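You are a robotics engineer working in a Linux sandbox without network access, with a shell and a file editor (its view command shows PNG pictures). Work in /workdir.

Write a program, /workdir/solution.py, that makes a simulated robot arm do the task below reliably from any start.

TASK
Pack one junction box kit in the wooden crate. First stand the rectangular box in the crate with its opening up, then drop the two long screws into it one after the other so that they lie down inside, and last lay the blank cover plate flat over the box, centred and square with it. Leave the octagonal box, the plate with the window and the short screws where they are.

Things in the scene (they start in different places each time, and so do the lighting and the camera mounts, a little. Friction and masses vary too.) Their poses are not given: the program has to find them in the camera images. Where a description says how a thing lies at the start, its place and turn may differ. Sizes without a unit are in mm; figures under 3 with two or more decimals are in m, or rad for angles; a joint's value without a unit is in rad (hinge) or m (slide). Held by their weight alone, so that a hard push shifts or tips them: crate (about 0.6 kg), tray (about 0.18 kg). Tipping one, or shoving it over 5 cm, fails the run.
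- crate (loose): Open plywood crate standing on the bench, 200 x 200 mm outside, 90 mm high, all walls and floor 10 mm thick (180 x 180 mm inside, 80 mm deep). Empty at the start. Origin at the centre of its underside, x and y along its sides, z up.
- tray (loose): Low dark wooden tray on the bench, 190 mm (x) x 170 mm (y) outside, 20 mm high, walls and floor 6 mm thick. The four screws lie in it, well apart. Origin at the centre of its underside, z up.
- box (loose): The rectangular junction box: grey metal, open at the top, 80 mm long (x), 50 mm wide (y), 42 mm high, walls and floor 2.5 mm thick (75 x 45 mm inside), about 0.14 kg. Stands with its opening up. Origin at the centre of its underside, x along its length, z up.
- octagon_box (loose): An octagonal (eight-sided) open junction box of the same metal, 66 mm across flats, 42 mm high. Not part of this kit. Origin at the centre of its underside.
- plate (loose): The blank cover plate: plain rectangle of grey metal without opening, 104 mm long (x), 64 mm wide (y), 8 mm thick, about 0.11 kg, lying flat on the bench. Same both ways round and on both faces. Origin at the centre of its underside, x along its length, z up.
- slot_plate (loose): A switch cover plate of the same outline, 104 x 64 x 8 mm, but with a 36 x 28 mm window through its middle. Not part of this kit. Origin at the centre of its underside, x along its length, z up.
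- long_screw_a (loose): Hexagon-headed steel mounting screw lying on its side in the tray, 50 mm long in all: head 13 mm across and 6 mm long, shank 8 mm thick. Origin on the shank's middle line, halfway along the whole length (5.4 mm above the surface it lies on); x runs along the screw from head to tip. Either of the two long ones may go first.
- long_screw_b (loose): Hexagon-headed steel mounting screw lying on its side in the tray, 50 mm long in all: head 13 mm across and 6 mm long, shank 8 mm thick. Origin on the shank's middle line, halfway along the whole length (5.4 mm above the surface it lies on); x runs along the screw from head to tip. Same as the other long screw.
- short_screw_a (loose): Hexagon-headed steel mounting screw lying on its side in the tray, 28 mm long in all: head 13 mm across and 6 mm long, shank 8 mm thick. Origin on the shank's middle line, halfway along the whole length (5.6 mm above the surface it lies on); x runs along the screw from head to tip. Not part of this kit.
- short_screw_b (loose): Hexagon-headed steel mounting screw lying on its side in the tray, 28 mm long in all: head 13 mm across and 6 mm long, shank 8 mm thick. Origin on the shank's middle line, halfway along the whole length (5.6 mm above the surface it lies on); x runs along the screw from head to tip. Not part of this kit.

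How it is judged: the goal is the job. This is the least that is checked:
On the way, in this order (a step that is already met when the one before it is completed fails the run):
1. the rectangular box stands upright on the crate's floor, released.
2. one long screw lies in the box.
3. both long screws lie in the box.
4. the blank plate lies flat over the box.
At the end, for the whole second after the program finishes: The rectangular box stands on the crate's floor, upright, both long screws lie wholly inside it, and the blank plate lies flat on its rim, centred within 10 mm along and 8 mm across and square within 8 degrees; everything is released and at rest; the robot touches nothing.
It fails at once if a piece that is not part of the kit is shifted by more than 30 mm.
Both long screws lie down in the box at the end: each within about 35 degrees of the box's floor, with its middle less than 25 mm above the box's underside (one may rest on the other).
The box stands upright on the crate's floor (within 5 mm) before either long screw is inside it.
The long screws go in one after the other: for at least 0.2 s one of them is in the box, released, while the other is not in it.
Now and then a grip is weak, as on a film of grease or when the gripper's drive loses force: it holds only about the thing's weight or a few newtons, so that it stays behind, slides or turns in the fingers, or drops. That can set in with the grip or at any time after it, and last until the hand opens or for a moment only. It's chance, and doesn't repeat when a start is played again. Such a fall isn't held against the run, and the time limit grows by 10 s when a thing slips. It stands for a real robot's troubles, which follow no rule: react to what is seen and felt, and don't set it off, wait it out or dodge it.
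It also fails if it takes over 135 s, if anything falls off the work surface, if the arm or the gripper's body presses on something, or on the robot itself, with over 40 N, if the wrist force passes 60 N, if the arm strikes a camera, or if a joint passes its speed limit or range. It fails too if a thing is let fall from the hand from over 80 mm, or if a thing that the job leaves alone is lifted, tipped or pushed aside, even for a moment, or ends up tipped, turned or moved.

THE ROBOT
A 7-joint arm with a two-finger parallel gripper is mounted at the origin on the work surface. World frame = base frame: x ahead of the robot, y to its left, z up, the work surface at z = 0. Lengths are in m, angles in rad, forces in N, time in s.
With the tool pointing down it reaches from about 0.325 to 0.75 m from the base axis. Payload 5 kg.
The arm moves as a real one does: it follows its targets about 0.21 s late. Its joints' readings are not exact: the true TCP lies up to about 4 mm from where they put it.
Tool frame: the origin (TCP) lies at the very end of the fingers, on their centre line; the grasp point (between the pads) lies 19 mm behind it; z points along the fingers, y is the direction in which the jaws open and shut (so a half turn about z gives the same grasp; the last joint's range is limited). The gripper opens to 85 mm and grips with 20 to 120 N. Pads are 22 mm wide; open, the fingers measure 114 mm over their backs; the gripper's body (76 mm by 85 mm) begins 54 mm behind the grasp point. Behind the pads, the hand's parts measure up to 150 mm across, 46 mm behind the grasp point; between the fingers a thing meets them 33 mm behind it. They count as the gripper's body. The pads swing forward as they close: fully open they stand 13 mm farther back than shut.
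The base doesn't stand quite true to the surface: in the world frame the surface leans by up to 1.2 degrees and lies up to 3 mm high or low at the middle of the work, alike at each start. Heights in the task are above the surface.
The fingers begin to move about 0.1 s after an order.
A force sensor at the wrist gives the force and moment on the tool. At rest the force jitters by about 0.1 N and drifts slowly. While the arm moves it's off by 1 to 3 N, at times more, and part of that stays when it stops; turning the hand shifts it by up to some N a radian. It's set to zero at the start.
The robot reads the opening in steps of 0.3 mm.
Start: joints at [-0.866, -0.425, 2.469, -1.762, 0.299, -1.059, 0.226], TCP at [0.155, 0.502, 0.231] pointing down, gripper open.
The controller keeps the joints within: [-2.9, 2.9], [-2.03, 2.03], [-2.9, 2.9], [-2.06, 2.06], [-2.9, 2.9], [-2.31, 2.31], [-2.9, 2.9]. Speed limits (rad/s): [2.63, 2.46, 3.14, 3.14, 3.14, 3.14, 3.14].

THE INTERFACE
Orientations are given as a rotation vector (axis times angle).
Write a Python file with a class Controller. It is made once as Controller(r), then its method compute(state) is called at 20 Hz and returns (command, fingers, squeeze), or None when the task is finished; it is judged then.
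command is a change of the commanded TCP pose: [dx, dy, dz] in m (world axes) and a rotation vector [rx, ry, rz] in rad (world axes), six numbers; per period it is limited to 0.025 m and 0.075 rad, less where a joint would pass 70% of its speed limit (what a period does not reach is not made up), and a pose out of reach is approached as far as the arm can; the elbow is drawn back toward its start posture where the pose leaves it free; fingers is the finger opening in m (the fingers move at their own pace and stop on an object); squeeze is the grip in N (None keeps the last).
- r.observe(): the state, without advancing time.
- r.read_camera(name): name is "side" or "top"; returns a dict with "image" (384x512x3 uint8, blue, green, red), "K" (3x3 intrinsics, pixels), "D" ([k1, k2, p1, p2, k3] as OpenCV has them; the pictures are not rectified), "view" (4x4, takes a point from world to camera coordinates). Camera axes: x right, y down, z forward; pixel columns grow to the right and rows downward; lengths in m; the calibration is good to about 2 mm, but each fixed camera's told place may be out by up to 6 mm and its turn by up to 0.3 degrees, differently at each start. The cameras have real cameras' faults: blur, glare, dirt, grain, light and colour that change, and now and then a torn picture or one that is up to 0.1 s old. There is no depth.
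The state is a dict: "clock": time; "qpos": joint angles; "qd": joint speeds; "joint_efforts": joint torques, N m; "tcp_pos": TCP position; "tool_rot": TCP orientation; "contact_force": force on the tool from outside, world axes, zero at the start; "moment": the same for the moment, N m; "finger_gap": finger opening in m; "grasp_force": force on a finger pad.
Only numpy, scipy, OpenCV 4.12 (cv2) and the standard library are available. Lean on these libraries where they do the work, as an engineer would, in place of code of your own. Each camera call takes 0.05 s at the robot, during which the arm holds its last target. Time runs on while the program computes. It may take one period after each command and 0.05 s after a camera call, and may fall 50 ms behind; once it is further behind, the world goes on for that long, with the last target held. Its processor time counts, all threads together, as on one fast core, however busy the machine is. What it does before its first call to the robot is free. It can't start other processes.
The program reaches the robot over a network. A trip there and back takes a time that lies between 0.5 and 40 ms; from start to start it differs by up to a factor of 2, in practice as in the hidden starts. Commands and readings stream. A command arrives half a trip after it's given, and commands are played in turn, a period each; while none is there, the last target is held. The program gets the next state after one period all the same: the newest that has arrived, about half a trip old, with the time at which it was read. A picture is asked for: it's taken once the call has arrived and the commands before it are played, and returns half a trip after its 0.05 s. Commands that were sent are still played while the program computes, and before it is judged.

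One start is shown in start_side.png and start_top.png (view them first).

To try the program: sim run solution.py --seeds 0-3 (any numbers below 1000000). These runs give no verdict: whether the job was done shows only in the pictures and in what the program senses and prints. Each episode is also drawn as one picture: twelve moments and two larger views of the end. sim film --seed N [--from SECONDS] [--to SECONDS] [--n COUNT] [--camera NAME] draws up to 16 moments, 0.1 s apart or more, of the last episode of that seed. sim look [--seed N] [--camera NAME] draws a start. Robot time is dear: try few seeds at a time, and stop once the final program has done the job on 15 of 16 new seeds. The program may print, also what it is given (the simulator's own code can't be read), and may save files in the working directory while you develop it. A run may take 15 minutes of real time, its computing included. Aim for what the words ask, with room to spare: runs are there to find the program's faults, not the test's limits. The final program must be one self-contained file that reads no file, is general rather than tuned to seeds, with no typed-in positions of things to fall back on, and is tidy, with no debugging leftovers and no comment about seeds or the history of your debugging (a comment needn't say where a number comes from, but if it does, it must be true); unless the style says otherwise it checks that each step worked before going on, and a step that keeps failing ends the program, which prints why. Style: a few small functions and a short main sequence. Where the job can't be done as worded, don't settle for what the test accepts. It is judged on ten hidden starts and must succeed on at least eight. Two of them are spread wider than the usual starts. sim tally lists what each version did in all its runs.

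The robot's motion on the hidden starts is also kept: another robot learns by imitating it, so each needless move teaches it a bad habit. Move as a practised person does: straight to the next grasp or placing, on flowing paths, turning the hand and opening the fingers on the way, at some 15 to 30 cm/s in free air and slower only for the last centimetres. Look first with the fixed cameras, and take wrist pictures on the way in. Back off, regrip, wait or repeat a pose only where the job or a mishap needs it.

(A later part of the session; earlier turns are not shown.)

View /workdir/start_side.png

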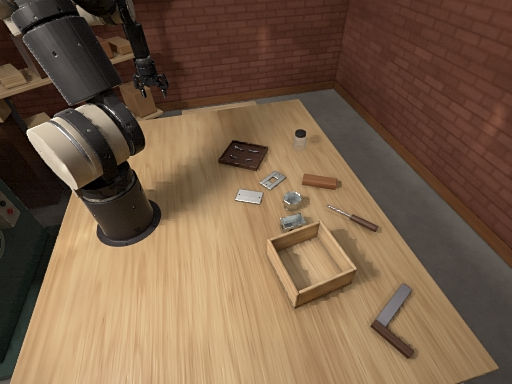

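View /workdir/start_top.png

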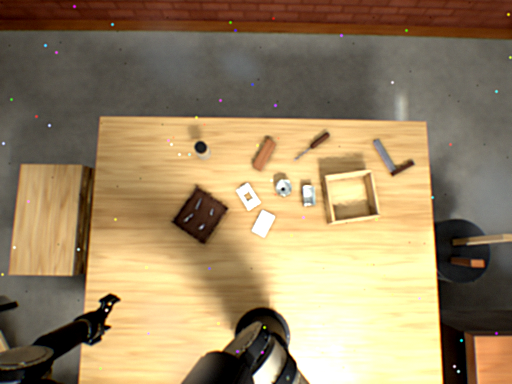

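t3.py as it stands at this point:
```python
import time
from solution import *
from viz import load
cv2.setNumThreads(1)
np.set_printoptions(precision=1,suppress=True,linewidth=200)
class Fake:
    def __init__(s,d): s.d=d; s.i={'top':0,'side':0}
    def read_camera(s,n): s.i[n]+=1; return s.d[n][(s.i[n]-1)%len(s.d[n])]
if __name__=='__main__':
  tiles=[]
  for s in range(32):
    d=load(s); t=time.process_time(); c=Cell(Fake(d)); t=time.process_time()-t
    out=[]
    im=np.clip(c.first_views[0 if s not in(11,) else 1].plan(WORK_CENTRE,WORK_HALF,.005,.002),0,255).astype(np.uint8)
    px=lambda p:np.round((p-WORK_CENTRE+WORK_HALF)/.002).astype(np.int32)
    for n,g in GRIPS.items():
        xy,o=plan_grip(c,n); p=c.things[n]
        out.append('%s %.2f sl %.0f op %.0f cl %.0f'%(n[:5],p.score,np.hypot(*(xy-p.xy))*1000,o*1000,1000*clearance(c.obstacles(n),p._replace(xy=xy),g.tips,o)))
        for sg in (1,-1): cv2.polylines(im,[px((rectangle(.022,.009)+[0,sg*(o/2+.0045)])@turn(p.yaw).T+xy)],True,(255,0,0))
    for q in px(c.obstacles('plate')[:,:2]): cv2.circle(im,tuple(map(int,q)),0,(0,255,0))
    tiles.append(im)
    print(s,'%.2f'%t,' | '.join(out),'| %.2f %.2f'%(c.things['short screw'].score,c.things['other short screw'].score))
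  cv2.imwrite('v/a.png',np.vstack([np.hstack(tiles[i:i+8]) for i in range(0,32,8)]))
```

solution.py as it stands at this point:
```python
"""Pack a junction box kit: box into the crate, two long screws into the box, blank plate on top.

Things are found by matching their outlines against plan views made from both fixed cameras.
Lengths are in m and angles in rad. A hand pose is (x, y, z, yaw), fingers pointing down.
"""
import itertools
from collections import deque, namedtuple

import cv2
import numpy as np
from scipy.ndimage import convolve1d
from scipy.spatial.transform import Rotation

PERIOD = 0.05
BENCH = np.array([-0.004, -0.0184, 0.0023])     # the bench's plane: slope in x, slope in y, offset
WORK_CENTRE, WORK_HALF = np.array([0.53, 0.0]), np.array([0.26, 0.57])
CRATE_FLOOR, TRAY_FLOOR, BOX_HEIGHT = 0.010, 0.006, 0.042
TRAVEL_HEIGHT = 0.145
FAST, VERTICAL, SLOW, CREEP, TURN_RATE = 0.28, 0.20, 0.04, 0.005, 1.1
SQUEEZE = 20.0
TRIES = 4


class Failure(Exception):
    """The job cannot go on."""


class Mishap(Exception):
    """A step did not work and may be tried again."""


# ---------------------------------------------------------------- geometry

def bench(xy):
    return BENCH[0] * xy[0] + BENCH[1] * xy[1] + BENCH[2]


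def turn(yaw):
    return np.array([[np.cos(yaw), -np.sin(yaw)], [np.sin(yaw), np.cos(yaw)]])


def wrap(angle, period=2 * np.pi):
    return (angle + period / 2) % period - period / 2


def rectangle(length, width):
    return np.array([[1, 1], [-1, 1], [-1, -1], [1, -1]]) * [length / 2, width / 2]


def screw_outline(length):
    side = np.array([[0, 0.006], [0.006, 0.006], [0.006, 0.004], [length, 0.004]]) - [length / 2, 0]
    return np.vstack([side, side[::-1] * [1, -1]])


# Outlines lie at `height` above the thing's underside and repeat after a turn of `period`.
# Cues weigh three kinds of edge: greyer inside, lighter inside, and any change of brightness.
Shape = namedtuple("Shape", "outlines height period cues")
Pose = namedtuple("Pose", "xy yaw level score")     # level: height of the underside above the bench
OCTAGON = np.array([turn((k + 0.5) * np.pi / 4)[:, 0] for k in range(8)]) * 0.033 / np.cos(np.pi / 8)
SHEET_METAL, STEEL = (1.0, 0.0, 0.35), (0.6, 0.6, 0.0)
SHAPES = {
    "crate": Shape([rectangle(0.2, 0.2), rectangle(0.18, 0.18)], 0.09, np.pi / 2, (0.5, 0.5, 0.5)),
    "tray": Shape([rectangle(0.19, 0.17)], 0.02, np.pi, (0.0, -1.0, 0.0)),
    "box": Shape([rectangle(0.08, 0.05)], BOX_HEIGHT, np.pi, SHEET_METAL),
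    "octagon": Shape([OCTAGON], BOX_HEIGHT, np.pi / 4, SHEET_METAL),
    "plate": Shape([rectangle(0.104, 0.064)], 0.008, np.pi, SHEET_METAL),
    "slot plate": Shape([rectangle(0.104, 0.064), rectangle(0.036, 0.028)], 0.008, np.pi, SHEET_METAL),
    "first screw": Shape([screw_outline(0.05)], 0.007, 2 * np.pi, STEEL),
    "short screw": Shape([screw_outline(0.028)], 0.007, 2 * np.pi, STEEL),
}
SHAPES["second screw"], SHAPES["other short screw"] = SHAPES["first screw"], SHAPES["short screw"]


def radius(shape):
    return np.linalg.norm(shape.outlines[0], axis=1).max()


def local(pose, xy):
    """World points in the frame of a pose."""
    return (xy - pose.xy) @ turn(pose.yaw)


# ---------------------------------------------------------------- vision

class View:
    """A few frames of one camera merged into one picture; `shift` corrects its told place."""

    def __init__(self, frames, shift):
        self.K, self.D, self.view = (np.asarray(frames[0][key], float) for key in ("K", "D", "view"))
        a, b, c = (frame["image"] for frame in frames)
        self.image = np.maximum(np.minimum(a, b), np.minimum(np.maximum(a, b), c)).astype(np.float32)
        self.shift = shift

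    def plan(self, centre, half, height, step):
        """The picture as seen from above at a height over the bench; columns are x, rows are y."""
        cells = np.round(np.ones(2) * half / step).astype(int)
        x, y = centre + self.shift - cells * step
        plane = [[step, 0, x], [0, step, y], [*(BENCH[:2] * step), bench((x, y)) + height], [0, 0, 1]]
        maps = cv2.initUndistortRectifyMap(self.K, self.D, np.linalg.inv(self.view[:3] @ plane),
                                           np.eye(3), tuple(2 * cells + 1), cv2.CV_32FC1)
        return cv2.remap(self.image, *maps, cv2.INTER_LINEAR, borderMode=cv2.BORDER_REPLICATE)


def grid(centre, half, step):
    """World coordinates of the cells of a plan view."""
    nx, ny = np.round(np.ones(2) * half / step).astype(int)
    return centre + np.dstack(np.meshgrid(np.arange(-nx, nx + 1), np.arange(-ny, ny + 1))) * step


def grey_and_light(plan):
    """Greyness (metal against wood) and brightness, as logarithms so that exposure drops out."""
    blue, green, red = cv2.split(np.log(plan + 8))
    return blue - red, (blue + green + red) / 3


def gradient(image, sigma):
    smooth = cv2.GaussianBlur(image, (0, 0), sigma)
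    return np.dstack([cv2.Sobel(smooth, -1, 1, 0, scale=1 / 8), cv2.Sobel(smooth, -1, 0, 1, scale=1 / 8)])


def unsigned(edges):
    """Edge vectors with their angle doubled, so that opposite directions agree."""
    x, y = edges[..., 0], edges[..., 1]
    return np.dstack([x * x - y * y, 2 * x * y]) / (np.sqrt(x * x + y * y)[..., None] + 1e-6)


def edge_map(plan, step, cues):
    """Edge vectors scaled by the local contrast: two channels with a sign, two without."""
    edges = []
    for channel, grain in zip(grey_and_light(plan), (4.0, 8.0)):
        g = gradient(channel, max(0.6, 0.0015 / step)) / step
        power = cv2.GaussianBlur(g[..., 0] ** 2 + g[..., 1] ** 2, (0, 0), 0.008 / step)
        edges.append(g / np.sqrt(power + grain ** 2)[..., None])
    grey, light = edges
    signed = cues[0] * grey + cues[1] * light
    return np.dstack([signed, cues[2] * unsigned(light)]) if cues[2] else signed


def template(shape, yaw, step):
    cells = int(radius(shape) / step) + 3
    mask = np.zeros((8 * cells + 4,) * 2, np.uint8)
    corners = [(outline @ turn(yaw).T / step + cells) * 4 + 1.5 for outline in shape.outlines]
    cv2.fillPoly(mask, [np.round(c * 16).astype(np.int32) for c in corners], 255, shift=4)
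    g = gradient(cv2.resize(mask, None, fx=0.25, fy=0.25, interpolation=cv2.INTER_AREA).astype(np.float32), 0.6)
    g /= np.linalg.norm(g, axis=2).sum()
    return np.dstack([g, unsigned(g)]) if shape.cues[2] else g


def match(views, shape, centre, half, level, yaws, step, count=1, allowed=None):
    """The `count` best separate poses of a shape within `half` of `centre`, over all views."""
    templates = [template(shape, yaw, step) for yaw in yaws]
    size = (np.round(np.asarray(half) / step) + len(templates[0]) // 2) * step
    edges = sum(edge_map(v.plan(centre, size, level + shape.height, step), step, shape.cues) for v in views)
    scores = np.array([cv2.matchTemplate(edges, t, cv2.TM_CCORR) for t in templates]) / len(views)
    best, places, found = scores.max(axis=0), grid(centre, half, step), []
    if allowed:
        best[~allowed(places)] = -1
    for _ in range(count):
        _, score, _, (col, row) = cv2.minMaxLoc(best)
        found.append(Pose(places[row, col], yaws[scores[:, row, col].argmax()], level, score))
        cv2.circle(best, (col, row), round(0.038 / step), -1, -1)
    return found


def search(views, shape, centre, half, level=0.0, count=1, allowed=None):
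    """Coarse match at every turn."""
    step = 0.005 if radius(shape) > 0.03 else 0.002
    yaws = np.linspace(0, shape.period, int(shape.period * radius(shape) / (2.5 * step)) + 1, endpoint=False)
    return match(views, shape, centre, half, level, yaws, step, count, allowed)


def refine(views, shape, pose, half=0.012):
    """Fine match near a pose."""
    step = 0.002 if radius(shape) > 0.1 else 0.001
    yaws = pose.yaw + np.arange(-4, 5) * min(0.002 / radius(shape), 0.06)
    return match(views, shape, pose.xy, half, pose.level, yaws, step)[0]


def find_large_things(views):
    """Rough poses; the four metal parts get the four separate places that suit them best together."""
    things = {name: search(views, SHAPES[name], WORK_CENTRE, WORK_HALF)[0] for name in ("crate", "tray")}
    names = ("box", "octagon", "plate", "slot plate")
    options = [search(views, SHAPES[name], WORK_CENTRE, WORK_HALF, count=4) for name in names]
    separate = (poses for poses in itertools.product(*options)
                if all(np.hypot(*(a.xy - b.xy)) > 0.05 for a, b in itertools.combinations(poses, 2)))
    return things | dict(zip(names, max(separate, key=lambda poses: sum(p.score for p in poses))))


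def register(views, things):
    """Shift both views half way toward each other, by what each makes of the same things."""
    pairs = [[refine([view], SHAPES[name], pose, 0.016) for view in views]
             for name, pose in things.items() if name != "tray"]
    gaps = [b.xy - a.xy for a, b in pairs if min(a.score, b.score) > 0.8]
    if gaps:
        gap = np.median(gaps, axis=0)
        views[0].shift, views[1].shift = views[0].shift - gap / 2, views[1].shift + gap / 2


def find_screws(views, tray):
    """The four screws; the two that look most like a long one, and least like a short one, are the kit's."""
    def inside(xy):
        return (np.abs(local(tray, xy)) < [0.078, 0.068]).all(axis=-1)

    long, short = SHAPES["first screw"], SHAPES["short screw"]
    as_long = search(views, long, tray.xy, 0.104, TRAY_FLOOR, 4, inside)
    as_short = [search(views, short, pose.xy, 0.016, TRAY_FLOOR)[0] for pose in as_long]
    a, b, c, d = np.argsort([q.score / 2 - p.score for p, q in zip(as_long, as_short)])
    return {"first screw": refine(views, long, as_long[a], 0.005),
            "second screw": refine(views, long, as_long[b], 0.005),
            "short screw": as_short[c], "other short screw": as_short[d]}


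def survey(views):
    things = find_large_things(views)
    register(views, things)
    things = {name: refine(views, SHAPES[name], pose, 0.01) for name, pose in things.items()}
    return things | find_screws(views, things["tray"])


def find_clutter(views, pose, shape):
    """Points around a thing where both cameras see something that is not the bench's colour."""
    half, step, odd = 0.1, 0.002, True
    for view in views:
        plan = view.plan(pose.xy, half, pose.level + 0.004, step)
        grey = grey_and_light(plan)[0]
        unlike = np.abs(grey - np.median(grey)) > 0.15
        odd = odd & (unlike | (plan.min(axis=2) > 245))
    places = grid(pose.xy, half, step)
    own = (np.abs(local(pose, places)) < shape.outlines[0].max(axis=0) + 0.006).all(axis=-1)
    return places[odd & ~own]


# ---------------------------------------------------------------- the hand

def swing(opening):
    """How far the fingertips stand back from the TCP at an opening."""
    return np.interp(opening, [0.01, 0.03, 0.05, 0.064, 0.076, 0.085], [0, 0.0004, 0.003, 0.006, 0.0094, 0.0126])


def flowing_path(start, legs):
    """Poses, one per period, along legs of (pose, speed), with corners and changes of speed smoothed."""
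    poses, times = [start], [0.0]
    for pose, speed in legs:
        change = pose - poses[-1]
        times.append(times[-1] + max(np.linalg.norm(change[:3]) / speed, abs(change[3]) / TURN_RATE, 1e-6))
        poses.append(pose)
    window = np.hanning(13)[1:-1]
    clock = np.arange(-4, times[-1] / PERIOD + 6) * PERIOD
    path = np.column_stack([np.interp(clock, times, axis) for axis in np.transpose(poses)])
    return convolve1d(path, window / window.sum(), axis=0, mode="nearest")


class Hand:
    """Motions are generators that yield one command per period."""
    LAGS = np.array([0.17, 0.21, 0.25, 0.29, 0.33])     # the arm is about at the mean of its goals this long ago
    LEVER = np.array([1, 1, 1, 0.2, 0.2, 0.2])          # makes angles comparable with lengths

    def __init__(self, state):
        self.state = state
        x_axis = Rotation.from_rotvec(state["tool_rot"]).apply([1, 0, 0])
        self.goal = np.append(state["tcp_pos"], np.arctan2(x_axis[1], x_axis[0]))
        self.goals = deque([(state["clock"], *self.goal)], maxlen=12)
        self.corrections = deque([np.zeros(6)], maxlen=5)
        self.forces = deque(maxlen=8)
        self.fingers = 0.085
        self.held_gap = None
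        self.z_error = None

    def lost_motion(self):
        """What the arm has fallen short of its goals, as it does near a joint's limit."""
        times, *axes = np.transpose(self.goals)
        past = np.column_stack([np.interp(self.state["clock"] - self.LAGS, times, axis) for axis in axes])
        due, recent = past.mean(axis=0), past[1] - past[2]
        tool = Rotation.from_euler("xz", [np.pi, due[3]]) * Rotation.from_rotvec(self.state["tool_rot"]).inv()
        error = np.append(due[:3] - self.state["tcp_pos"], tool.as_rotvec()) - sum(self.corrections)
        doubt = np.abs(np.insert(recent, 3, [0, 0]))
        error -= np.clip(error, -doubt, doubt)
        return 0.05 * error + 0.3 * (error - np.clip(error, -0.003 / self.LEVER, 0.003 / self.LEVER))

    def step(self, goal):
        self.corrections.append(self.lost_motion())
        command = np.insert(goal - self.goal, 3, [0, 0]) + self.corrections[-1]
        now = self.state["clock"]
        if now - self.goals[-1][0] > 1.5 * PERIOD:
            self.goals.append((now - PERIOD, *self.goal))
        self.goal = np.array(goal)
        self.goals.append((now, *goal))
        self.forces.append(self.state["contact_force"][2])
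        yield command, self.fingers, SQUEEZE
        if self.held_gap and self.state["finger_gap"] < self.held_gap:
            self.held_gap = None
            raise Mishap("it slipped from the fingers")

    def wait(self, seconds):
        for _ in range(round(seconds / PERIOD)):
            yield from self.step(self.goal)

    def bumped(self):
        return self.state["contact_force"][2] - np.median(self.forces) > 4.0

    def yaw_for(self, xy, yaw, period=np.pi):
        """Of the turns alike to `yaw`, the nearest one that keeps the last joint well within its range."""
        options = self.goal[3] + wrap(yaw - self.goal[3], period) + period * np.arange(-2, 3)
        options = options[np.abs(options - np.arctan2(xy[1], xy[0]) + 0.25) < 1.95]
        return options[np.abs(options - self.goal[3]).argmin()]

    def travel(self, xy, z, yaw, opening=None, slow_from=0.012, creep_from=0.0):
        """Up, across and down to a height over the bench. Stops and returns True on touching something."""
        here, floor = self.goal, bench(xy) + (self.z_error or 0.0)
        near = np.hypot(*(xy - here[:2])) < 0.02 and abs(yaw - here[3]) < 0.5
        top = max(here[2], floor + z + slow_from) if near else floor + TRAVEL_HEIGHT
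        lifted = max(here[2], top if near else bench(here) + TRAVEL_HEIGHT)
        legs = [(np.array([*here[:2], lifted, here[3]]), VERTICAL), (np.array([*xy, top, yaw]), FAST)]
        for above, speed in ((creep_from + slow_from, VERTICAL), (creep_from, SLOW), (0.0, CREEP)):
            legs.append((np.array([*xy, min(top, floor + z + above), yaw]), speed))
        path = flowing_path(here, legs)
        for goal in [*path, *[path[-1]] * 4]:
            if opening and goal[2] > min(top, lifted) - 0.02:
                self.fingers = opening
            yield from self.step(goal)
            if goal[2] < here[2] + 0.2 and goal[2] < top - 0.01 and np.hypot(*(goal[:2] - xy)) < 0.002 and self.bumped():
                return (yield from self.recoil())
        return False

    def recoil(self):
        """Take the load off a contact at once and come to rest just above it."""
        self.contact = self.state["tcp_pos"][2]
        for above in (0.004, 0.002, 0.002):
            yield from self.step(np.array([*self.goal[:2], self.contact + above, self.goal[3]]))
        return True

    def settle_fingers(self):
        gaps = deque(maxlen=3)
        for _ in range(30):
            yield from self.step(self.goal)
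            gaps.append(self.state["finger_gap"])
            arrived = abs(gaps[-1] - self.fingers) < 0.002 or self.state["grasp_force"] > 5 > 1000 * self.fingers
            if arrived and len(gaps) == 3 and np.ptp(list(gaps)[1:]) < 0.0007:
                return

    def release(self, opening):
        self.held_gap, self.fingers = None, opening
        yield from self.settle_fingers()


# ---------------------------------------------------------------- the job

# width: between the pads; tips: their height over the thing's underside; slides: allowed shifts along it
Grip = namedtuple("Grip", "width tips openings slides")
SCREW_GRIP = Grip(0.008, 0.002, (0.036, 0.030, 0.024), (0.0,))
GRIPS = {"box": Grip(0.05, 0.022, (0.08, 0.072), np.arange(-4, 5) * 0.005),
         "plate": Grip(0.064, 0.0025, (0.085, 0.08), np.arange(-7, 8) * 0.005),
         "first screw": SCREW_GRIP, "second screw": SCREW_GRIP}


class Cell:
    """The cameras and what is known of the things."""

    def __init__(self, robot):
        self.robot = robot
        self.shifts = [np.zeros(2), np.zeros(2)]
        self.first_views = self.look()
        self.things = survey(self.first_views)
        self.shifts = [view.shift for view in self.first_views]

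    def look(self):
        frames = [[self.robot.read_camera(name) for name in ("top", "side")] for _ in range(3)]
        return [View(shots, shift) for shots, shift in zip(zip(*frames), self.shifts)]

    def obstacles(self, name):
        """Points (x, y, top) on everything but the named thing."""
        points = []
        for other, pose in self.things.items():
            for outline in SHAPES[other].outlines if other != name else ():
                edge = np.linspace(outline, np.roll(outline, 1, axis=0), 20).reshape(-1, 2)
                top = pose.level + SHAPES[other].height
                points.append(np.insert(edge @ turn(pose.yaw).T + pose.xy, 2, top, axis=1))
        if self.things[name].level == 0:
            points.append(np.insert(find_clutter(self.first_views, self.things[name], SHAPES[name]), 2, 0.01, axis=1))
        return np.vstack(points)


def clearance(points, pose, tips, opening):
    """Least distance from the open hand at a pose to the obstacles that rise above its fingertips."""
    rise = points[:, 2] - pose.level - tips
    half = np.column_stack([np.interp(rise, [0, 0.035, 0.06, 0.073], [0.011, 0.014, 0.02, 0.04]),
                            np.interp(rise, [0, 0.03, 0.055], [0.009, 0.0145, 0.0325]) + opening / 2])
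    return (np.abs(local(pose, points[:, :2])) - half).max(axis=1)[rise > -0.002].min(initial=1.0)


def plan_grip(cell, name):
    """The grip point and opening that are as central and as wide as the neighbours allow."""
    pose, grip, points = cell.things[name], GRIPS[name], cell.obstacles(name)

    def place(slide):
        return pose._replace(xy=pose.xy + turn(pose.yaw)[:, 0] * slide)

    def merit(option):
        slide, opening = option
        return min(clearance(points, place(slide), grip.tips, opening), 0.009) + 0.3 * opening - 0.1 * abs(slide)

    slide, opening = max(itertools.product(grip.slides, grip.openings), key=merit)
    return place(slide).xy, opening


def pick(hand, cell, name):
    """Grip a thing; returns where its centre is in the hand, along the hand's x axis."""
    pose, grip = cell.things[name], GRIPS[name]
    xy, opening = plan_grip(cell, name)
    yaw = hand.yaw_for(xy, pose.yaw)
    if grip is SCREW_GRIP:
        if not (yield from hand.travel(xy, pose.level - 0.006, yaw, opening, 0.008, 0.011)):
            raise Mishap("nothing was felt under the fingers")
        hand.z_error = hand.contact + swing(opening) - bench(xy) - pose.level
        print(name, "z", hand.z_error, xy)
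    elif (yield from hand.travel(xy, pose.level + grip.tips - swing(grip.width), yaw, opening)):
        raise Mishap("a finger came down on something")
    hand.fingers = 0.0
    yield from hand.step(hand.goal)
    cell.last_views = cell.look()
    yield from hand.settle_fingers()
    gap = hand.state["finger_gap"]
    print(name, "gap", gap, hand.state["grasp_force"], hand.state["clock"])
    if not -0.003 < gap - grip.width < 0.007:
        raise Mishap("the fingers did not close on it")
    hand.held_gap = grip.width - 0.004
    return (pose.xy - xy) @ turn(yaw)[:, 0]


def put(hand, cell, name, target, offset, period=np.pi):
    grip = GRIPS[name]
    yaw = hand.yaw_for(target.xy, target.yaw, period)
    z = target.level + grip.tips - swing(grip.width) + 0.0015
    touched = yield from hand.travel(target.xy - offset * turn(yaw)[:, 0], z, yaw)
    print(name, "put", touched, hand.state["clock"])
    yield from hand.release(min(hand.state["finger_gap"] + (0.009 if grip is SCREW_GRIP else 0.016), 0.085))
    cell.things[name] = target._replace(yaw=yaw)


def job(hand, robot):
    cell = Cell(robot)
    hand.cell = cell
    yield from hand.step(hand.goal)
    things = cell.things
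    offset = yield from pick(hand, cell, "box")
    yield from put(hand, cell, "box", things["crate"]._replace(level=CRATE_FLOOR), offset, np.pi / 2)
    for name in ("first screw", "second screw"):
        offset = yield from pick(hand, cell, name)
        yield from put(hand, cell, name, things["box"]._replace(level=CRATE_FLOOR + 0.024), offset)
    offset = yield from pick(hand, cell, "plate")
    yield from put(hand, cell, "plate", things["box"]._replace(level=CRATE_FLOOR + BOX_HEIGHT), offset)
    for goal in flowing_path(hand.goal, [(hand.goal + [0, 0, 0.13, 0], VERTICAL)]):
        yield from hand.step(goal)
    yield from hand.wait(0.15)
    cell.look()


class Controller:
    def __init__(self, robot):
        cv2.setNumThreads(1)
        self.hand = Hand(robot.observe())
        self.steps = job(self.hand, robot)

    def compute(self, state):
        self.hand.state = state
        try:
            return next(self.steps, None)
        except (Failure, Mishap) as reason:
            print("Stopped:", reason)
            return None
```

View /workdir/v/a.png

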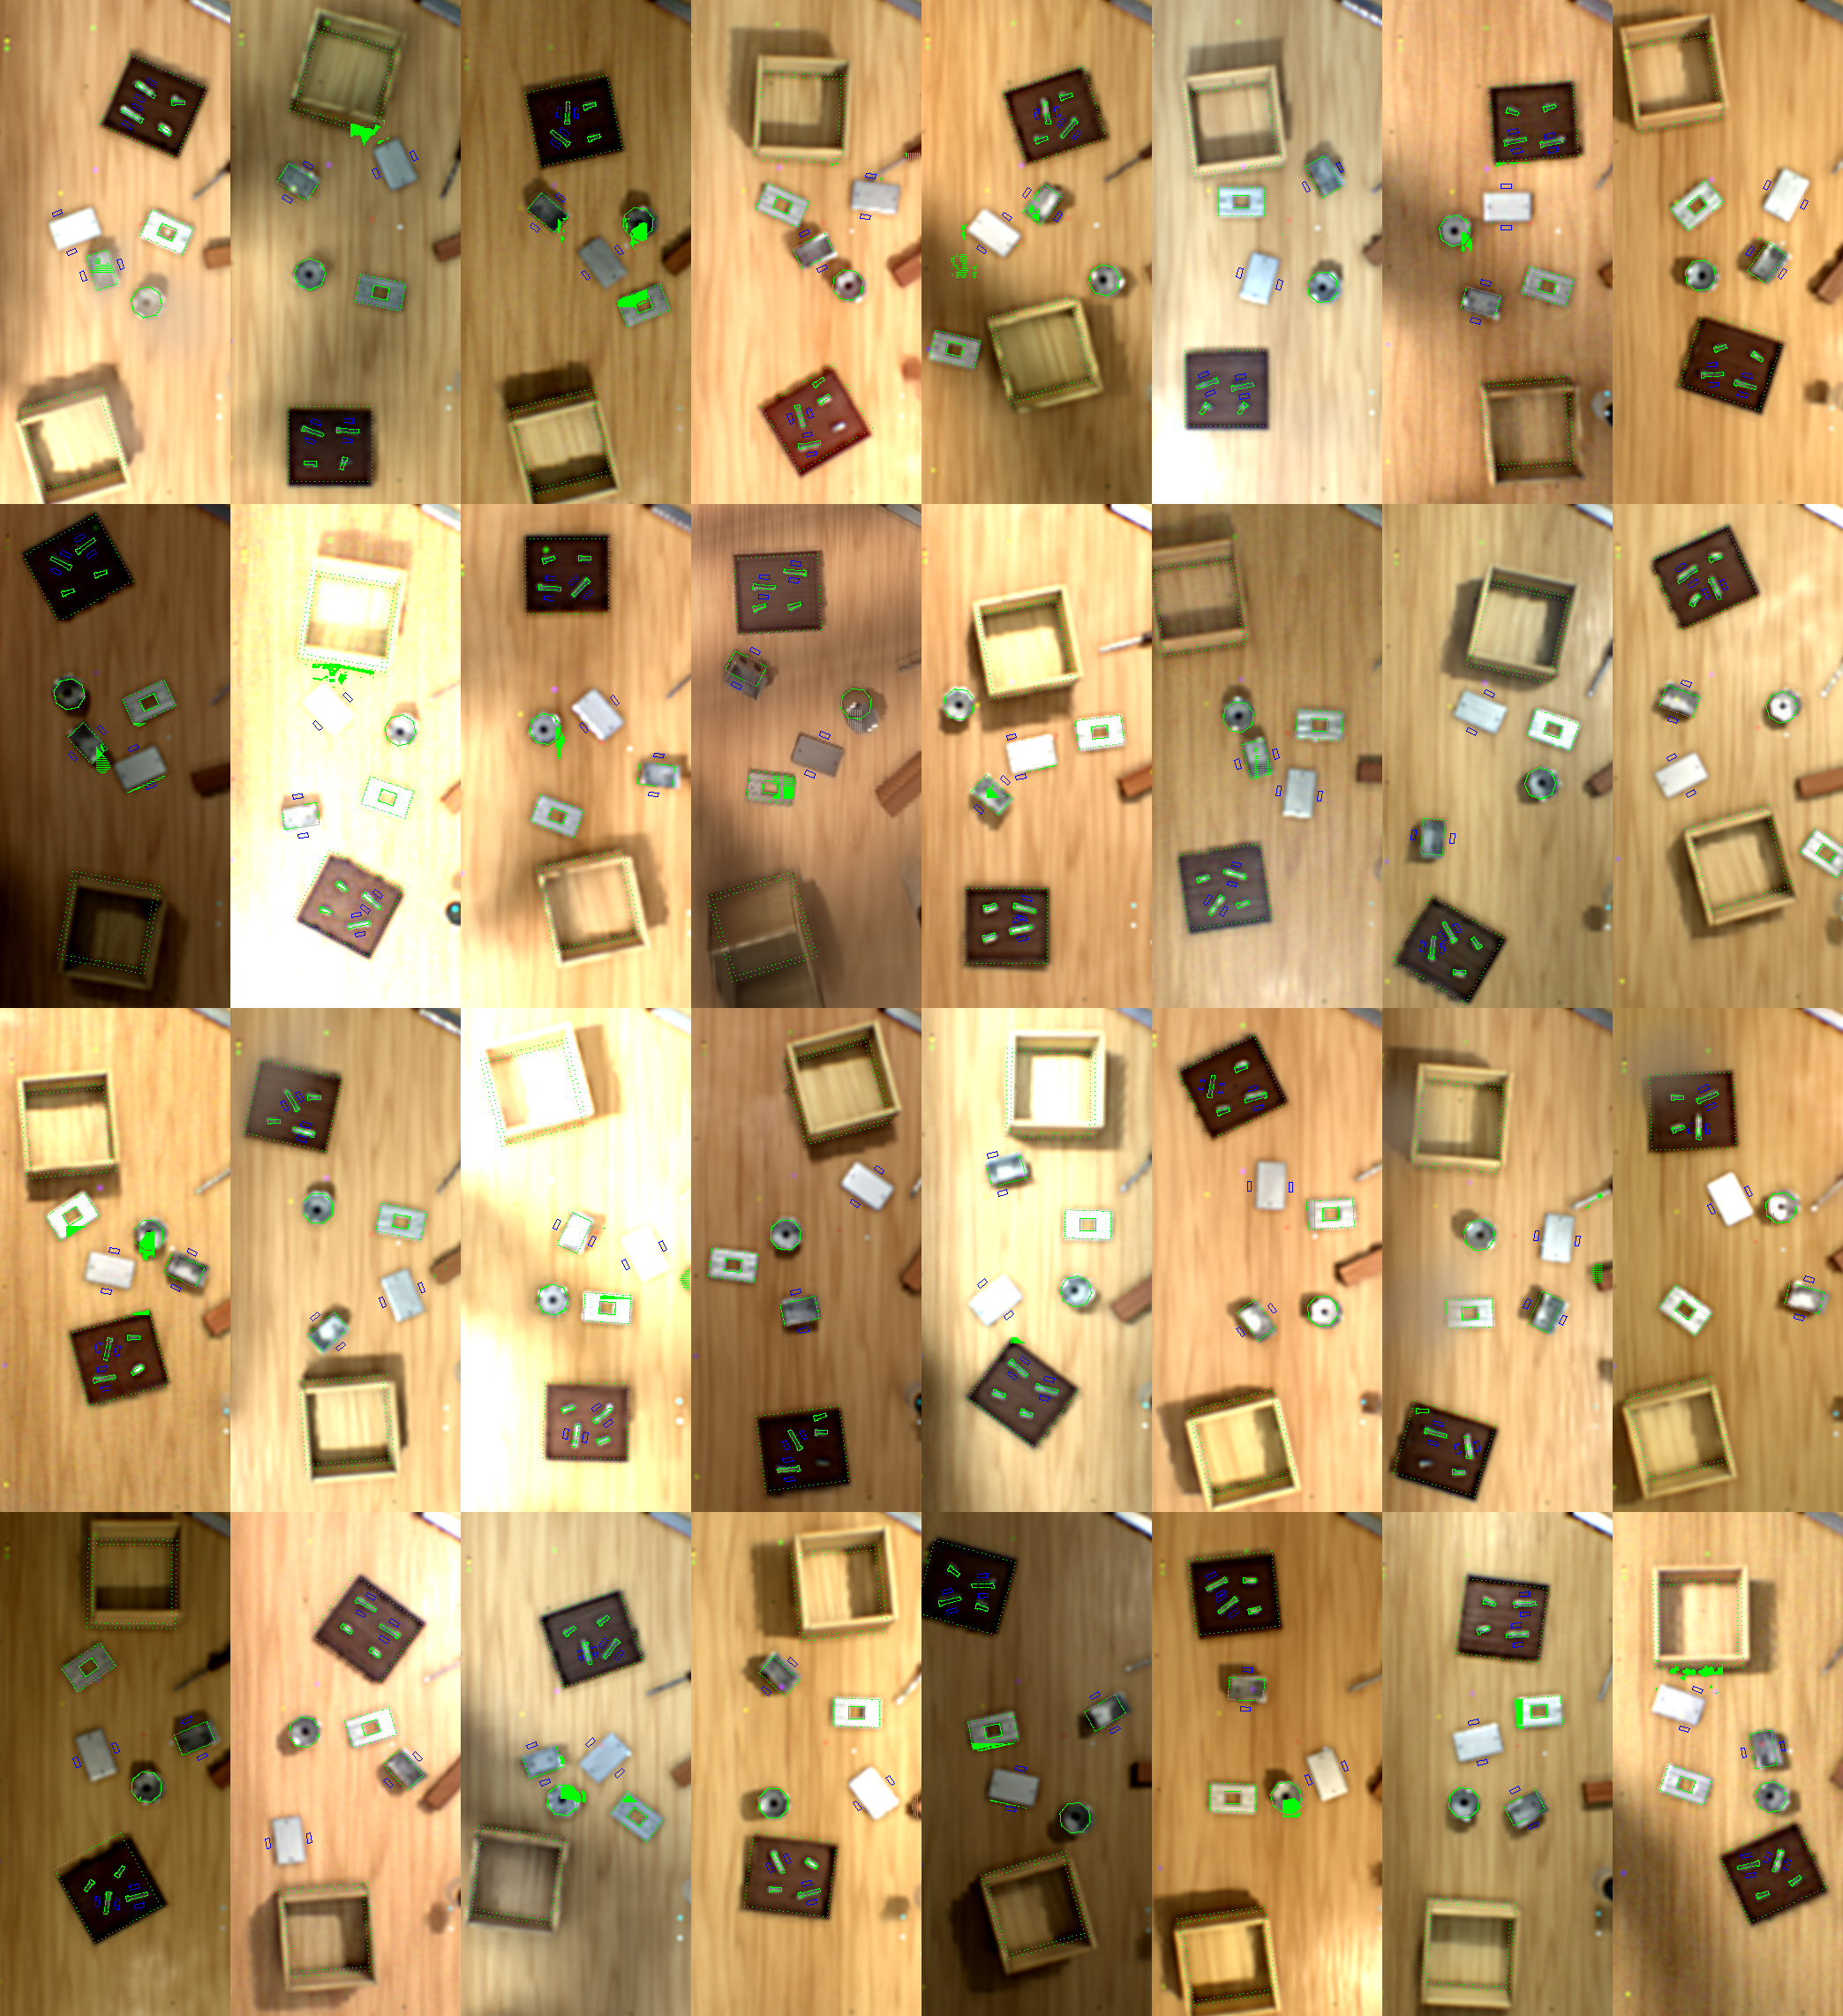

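```bash
cd /workdir; python3 - <<'E'
s=open('solution.py').read()
a=s.index("def find_screws"); b=s.index("def survey")
s=s[:a]+'''def register_on_tray(views, tray):
    """Copies of the views that agree on the screws. The oblique view is the likelier to be off."""
    step = 0.002
    top, side = (edge_map(view.plan(tray.xy, 0.11, TRAY_FLOOR + 0.009, step), step, STEEL) for view in views)
    top[~within(tray, [0.078, 0.068])(grid(tray.xy, 0.11, step))] = 0
    gap = (np.array(cv2.minMaxLoc(cv2.matchTemplate(side, top[4:-4, 4:-4], cv2.TM_CCORR))[3]) - 4) * step
    return [view._replace(shift=view.shift + share * gap) for view, share in zip(views, (-0.3, 0.7))]


def find_screws(views, tray):
    """The four screws; the two that look most like a long one, and least like a short one, are the kit's."""
    views, inside = register_on_tray(views, tray), within(tray, [0.078, 0.068])
    long, short = SHAPES["first screw"], SHAPES["short screw"]
    spots = search(views, short, tray.xy, 0.104, TRAY_FLOOR, 4, inside)
    as_long = [search(views, long, spot.xy, 0.016, TRAY_FLOOR)[0] for spot in spots]
    a, b, c, d = np.argsort([spot.score / 2 - pose.score for spot, pose in zip(spots, as_long)])
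    return {"first screw": refine(views, long, as_long[a], 0.005),
            "second screw": refine(views, long, as_long[b], 0.005),
            "short screw": spots[c], "other short screw": spots[d]}


'''+s[b:]
a=s.index("class View"); b=s.index("    def plan(")
s=s[:a]+'''class View(namedtuple("View", "image K D view shift")):
    """A picture with its calibration; `shift` corrects the camera's told place."""

    @classmethod
    def merge(cls, frames, shift):
        """The median of three frames, which drops a torn or old one."""
        a, b, c = (frame["image"] for frame in frames)
        image = np.maximum(np.minimum(a, b), np.minimum(np.maximum(a, b), c)).astype(np.float32)
        return cls(image, *(np.asarray(frames[0][key], float) for key in ("K", "D", "view")), shift)

'''+s[b:]
s=s.replace("View(shots, shift)","View.merge(shots, shift)")
s=s.replace('''    if gaps:
        gap = np.median(gaps, axis=0)
        views[0].shift, views[1].shift = views[0].shift - gap / 2, views[1].shift + gap / 2
''','''    gap = np.median(gaps, axis=0) if gaps else np.zeros(2)
    return [view._replace(shift=share * gap) for view, share in zip(views, (-0.5, 0.5))]
''')
s=s.replace("    register(views, things)\n","    views = register(views, things)\n").replace('return things | find_screws(views, things["tray"])','return views, things | find_screws(views, things["tray"])')
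s=s.replace('''        self.first_views = self.look()
        self.things = survey(self.first_views)''','''        self.first_views, self.things = survey(self.look())''')
s=s.replace('''# ---------------------------------------------------------------- vision''','''def within(pose, half):
    """A test for points inside a rectangle about a pose."""
    return lambda xy: (np.abs(local(pose, xy)) < half).all(axis=-1)


# ---------------------------------------------------------------- vision''')
s=s.replace("0.007, 2 * np.pi","0.009, 2 * np.pi")
a=s.index("    half, step, odd"); b=s.index("# ---------------------------------------------------------------- the hand")
s=s[:a]+'''    half, step, greyer, redder = 0.1, 0.002, True, True
    for view in views:
        plan = view.plan(pose.xy, half, pose.level + 0.004, step)
        grey, blind = grey_and_light(plan)[0], plan.min(axis=2) > 245
        grey -= np.median(grey)
        greyer &= blind | (cv2.dilate(grey, None) > 0.13)
        redder &= blind | (grey < -0.15)
    places = grid(pose.xy, half, step)
    return places[(greyer | redder) & ~within(pose, shape.outlines[0].max(axis=0) + 0.011)(places)]


'''+s[b:]
s=s.replace("round(0.038 / step)","round(0.04 / step)")
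open('solution.py','w').write(s)
E
python3 t3.py | cut -c1-150
cat > devtail.py <<'E'

import pickle as _pk, time as _tm, os as _os
_Base = Controller
class _Rec:
    def __init__(s, r, fh): s.r=r; s.fh=fh
    def observe(s): return s.r.observe()
    def read_camera(s, n):
        c=s.r.read_camera(n); _pk.dump(('cam',n,c),s.fh); return c
class Controller(_Base):
    def __init__(s, r):
        _os.makedirs('logs',exist_ok=True)
        s.fh=open('logs/new_%d.pkl'%_tm.time_ns(),'wb'); super().__init__(_Rec(r,s.fh))
    def compute(s, st):
        out=super().compute(st)
        _pk.dump(('st',st,s.hand.goal.copy(),out),s.fh); s.fh.flush()
        return out
E
cat > go.sh <<'E'
#!/bin/bash
cat solution.py devtail.py > dev.py
for s in "$@"; do sim run dev.py --seeds $s | grep -v '^1 run'; mv logs/new_*.pkl logs/r$s.pkl; done
E
chmod +x go.sh; ./go.sh 0
```

```text
0 1.33 box 1.57 sl 0 op 80 cl 53 | plate 2.05 sl 25 op 85 cl 11 | first 1.24 sl 0 op 36 cl 24 | secon 1.17 sl 0 op 36 cl 15 | 1.06 1.07
1 1.30 box 1.34 sl 0 op 80 cl 59 | plate 1.72 sl 0 op 85 cl 40 | first 1.07 sl 0 op 36 cl 18 | secon 1.02 sl 0 op 36 cl 22 | 1.07 0.92
2 1.29 box 1.47 sl 0 op 80 cl 51 | plate 1.89 sl 0 op 85 cl 19 | first 1.62 sl 0 op 24 cl 8 | secon 1.49 sl 0 op 30 cl 9 | 1.27 1.27
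3 1.31 box 1.29 sl 0 op 80 cl 19 | plate 2.01 sl 25 op 85 cl 13 | first 1.43 sl 0 op 36 cl 17 | secon 1.21 sl 0 op 36 cl 12 | 1.22 1.24
4 1.30 box 1.41 sl 0 op 80 cl 41 | plate 1.91 sl 0 op 85 cl 13 | first 1.48 sl 0 op 36 cl 10 | secon 1.27 sl 0 op 36 cl 9 | 1.26 1.14
5 1.29 box 1.49 sl 0 op 80 cl 34 | plate 1.94 sl 0 op 85 cl 43 | first 1.27 sl 0 op 36 cl 15 | secon 1.22 sl 0 op 36 cl 14 | 0.97 1.00
6 1.34 box 1.32 sl 0 op 80 cl 63 | plate 1.92 sl 0 op 85 cl 39 | first 1.49 sl 0 op 36 cl 12 | secon 1.36 sl 0 op 24 cl 9 | 1.26 1.28
7 1.29 box 1.34 sl 0 op 80 cl 63 | plate 1.90 sl 0 op 85 cl 68 | first 1.24 sl 0 op 36 cl 12 | secon 1.17 sl 0 op 36 cl 16 | 1.30 1.16
8 1.24 box 1.41 sl 0 op 80 cl 61 | plate 1.77 sl 0 op 85 cl 35 | first 1.53 sl 0 op 36 cl 9 | secon 1.14 sl 0 op 36 cl 15 | 1.24 1.02
9 1.30 box 1.32 sl 0 op 80 cl 43 | plate 1.73 sl 0 op 85 cl 9 | first 1.30 sl 0 op 36 cl 21 | secon 1.24 sl 0 op 36 cl 11 | 1.11 1.17
10 1.33 box 1.50 sl 0 op 80 cl 105 | plate 1.69 sl 0 op 85 cl 21 | first 1.33 sl 0 op 36 cl 26 | secon 1.35 sl 0 op 36 cl 18 | 1.27 1.37
11 1.28 box 0.79 sl 0 op 80 cl 25 | plate 0.86 sl 0 op 85 cl 17 | first 1.45 sl 0 op 36 cl 7 | secon 1.39 sl 0 op 36 cl 7 | 1.32 1.32
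12 1.32 box 1.51 sl 0 op 80 cl 105 | plate 1.88 sl 0 op 85 cl 50 | first 1.17 sl 0 op 36 cl 7 | secon 1.12 sl 0 op 36 cl 11 | 1.18 1.14
13 1.29 box 1.60 sl 0 op 80 cl 54 | plate 2.02 sl 0 op 85 cl 17 | first 1.10 sl 0 op 36 cl 22 | secon 1.12 sl 0 op 36 cl 14 | 1.19 1.15
14 1.32 box 1.61 sl 0 op 80 cl 123 | plate 2.00 sl 0 op 85 cl 16 | first 1.32 sl 0 op 30 cl 9 | secon 1.35 sl 0 op 36 cl 13 | 1.20 1.12
15 1.29 box 1.47 sl 0 op 80 cl 107 | plate 1.77 sl 0 op 85 cl 35 | first 1.35 sl 0 op 36 cl 11 | secon 1.40 sl 0 op 36 cl 17 | 1.39 1.26
16 1.27 box 1.49 sl 0 op 80 cl 58 | plate 1.80 sl 0 op 85 cl 23 | first 1.26 sl 0 op 36 cl 10 | secon 1.02 sl 0 op 36 cl 17 | 1.17 1.36
17 1.29 box 1.41 sl 0 op 80 cl 22 | plate 1.81 sl 0 op 85 cl 31 | first 1.42 sl 0 op 24 cl 10 | secon 1.22 sl 0 op 24 cl 5 | 1.10 1.17
18 1.28 box 1.48 sl 0 op 80 cl 110 | plate 1.35 sl 0 op 85 cl 43 | first 1.19 sl 0 op 36 cl 19 | secon 1.09 sl 0 op 36 cl 15 | 1.16 1.29
19 1.27 box 1.44 sl 0 op 80 cl 87 | plate 1.88 sl 0 op 85 cl 35 | first 1.31 sl 0 op 36 cl 16 | secon 1.13 sl 0 op 36 cl 14 | 1.19 1.09
20 1.31 box 1.53 sl 20 op 80 cl 8 | plate 1.53 sl 0 op 85 cl 37 | first 1.35 sl 0 op 36 cl 16 | secon 1.18 sl 0 op 36 cl 14 | 1.16 1.30
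21 1.30 box 1.44 sl 0 op 80 cl 49 | plate 2.07 sl 0 op 85 cl 30 | first 1.46 sl 0 op 36 cl 19 | secon 1.21 sl 0 op 36 cl 12 | 1.13 1.26
22 1.29 box 1.40 sl 0 op 80 cl 121 | plate 2.02 sl 0 op 85 cl 41 | first 1.20 sl 0 op 36 cl 13 | secon 1.12 sl 0 op 36 cl 25 | 1.21 1.13
23 1.29 box 1.32 sl 0 op 80 cl 96 | plate 1.92 sl 0 op 85 cl 21 | first 1.42 sl 0 op 36 cl 17 | secon 1.25 sl 0 op 24 cl 9 | 1.31 1.34
24 1.29 box 1.43 sl 0 op 80 cl 95 | plate 2.09 sl 0 op 85 cl 57 | first 1.42 sl 0 op 36 cl 10 | secon 1.24 sl 0 op 36 cl 14 | 1.46 1.17
25 1.27 box 1.35 sl 0 op 80 cl 160 | plate 1.72 sl 0 op 85 cl 66 | first 1.54 sl 0 op 36 cl 24 | secon 1.49 sl 0 op 36 cl 11 | 1.22 1.18
26 1.31 box 1.55 sl 10 op 80 cl 9 | plate 1.89 sl 0 op 85 cl 38 | first 1.50 sl 0 op 36 cl 13 | secon 1.36 sl 0 op 24 cl 10 | 1.48 1.46
27 1.33 box 1.47 sl 0 op 80 cl 18 | plate 1.56 sl 0 op 85 cl 53 | first 1.29 sl 0 op 36 cl 22 | secon 1.27 sl 0 op 36 cl 16 | 1.24 1.33
28 1.35 box 1.55 sl 0 op 80 cl 129 | plate 1.73 sl 0 op 85 cl 37 | first 1.57 sl 0 op 36 cl 14 | secon 1.41 sl 0 op 36 cl 11 | 1.42 1.45
29 1.36 box 1.39 sl 0 op 80 cl 75 | plate 1.79 sl 0 op 80 cl 9 | first 1.14 sl 0 op 36 cl 16 | secon 1.05 sl 0 op 36 cl 15 | 0.97 0.88
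30 1.37 box 1.39 sl 0 op 80 cl 68 | plate 1.90 sl 0 op 85 cl 32 | first 1.46 sl 0 op 36 cl 11 | secon 1.38 sl 0 op 36 cl 21 | 1.25 1.17
31 1.31 box 1.54 sl 0 op 80 cl 63 | plate 1.64 sl 30 op 85 cl 9 | first 1.32 sl 0 op 36 cl 18 | secon 1.19 sl 0 op 36 cl 7 | 1.28 1.23
seed 0: ran (16.28 s, 1.08 s of it while the program computed)
  peaks (forces smoothed over 0.04 s; joint_speed as a share of its limit): {'wrist_N': 41.94, 'joint_speed': 0.64}
  printed:
    box gap 0.049539 20.626257061958313 5.675
    box put False 9.225
    first screw z 0.007900538411556605 [ 0.593 -0.368]
    first screw gap 0.0 7.280908226966858 14.975
    Stopped: the fingers did not close on it
seed 0 drawn, picture: /workdir/pics/film_36_0.png
```

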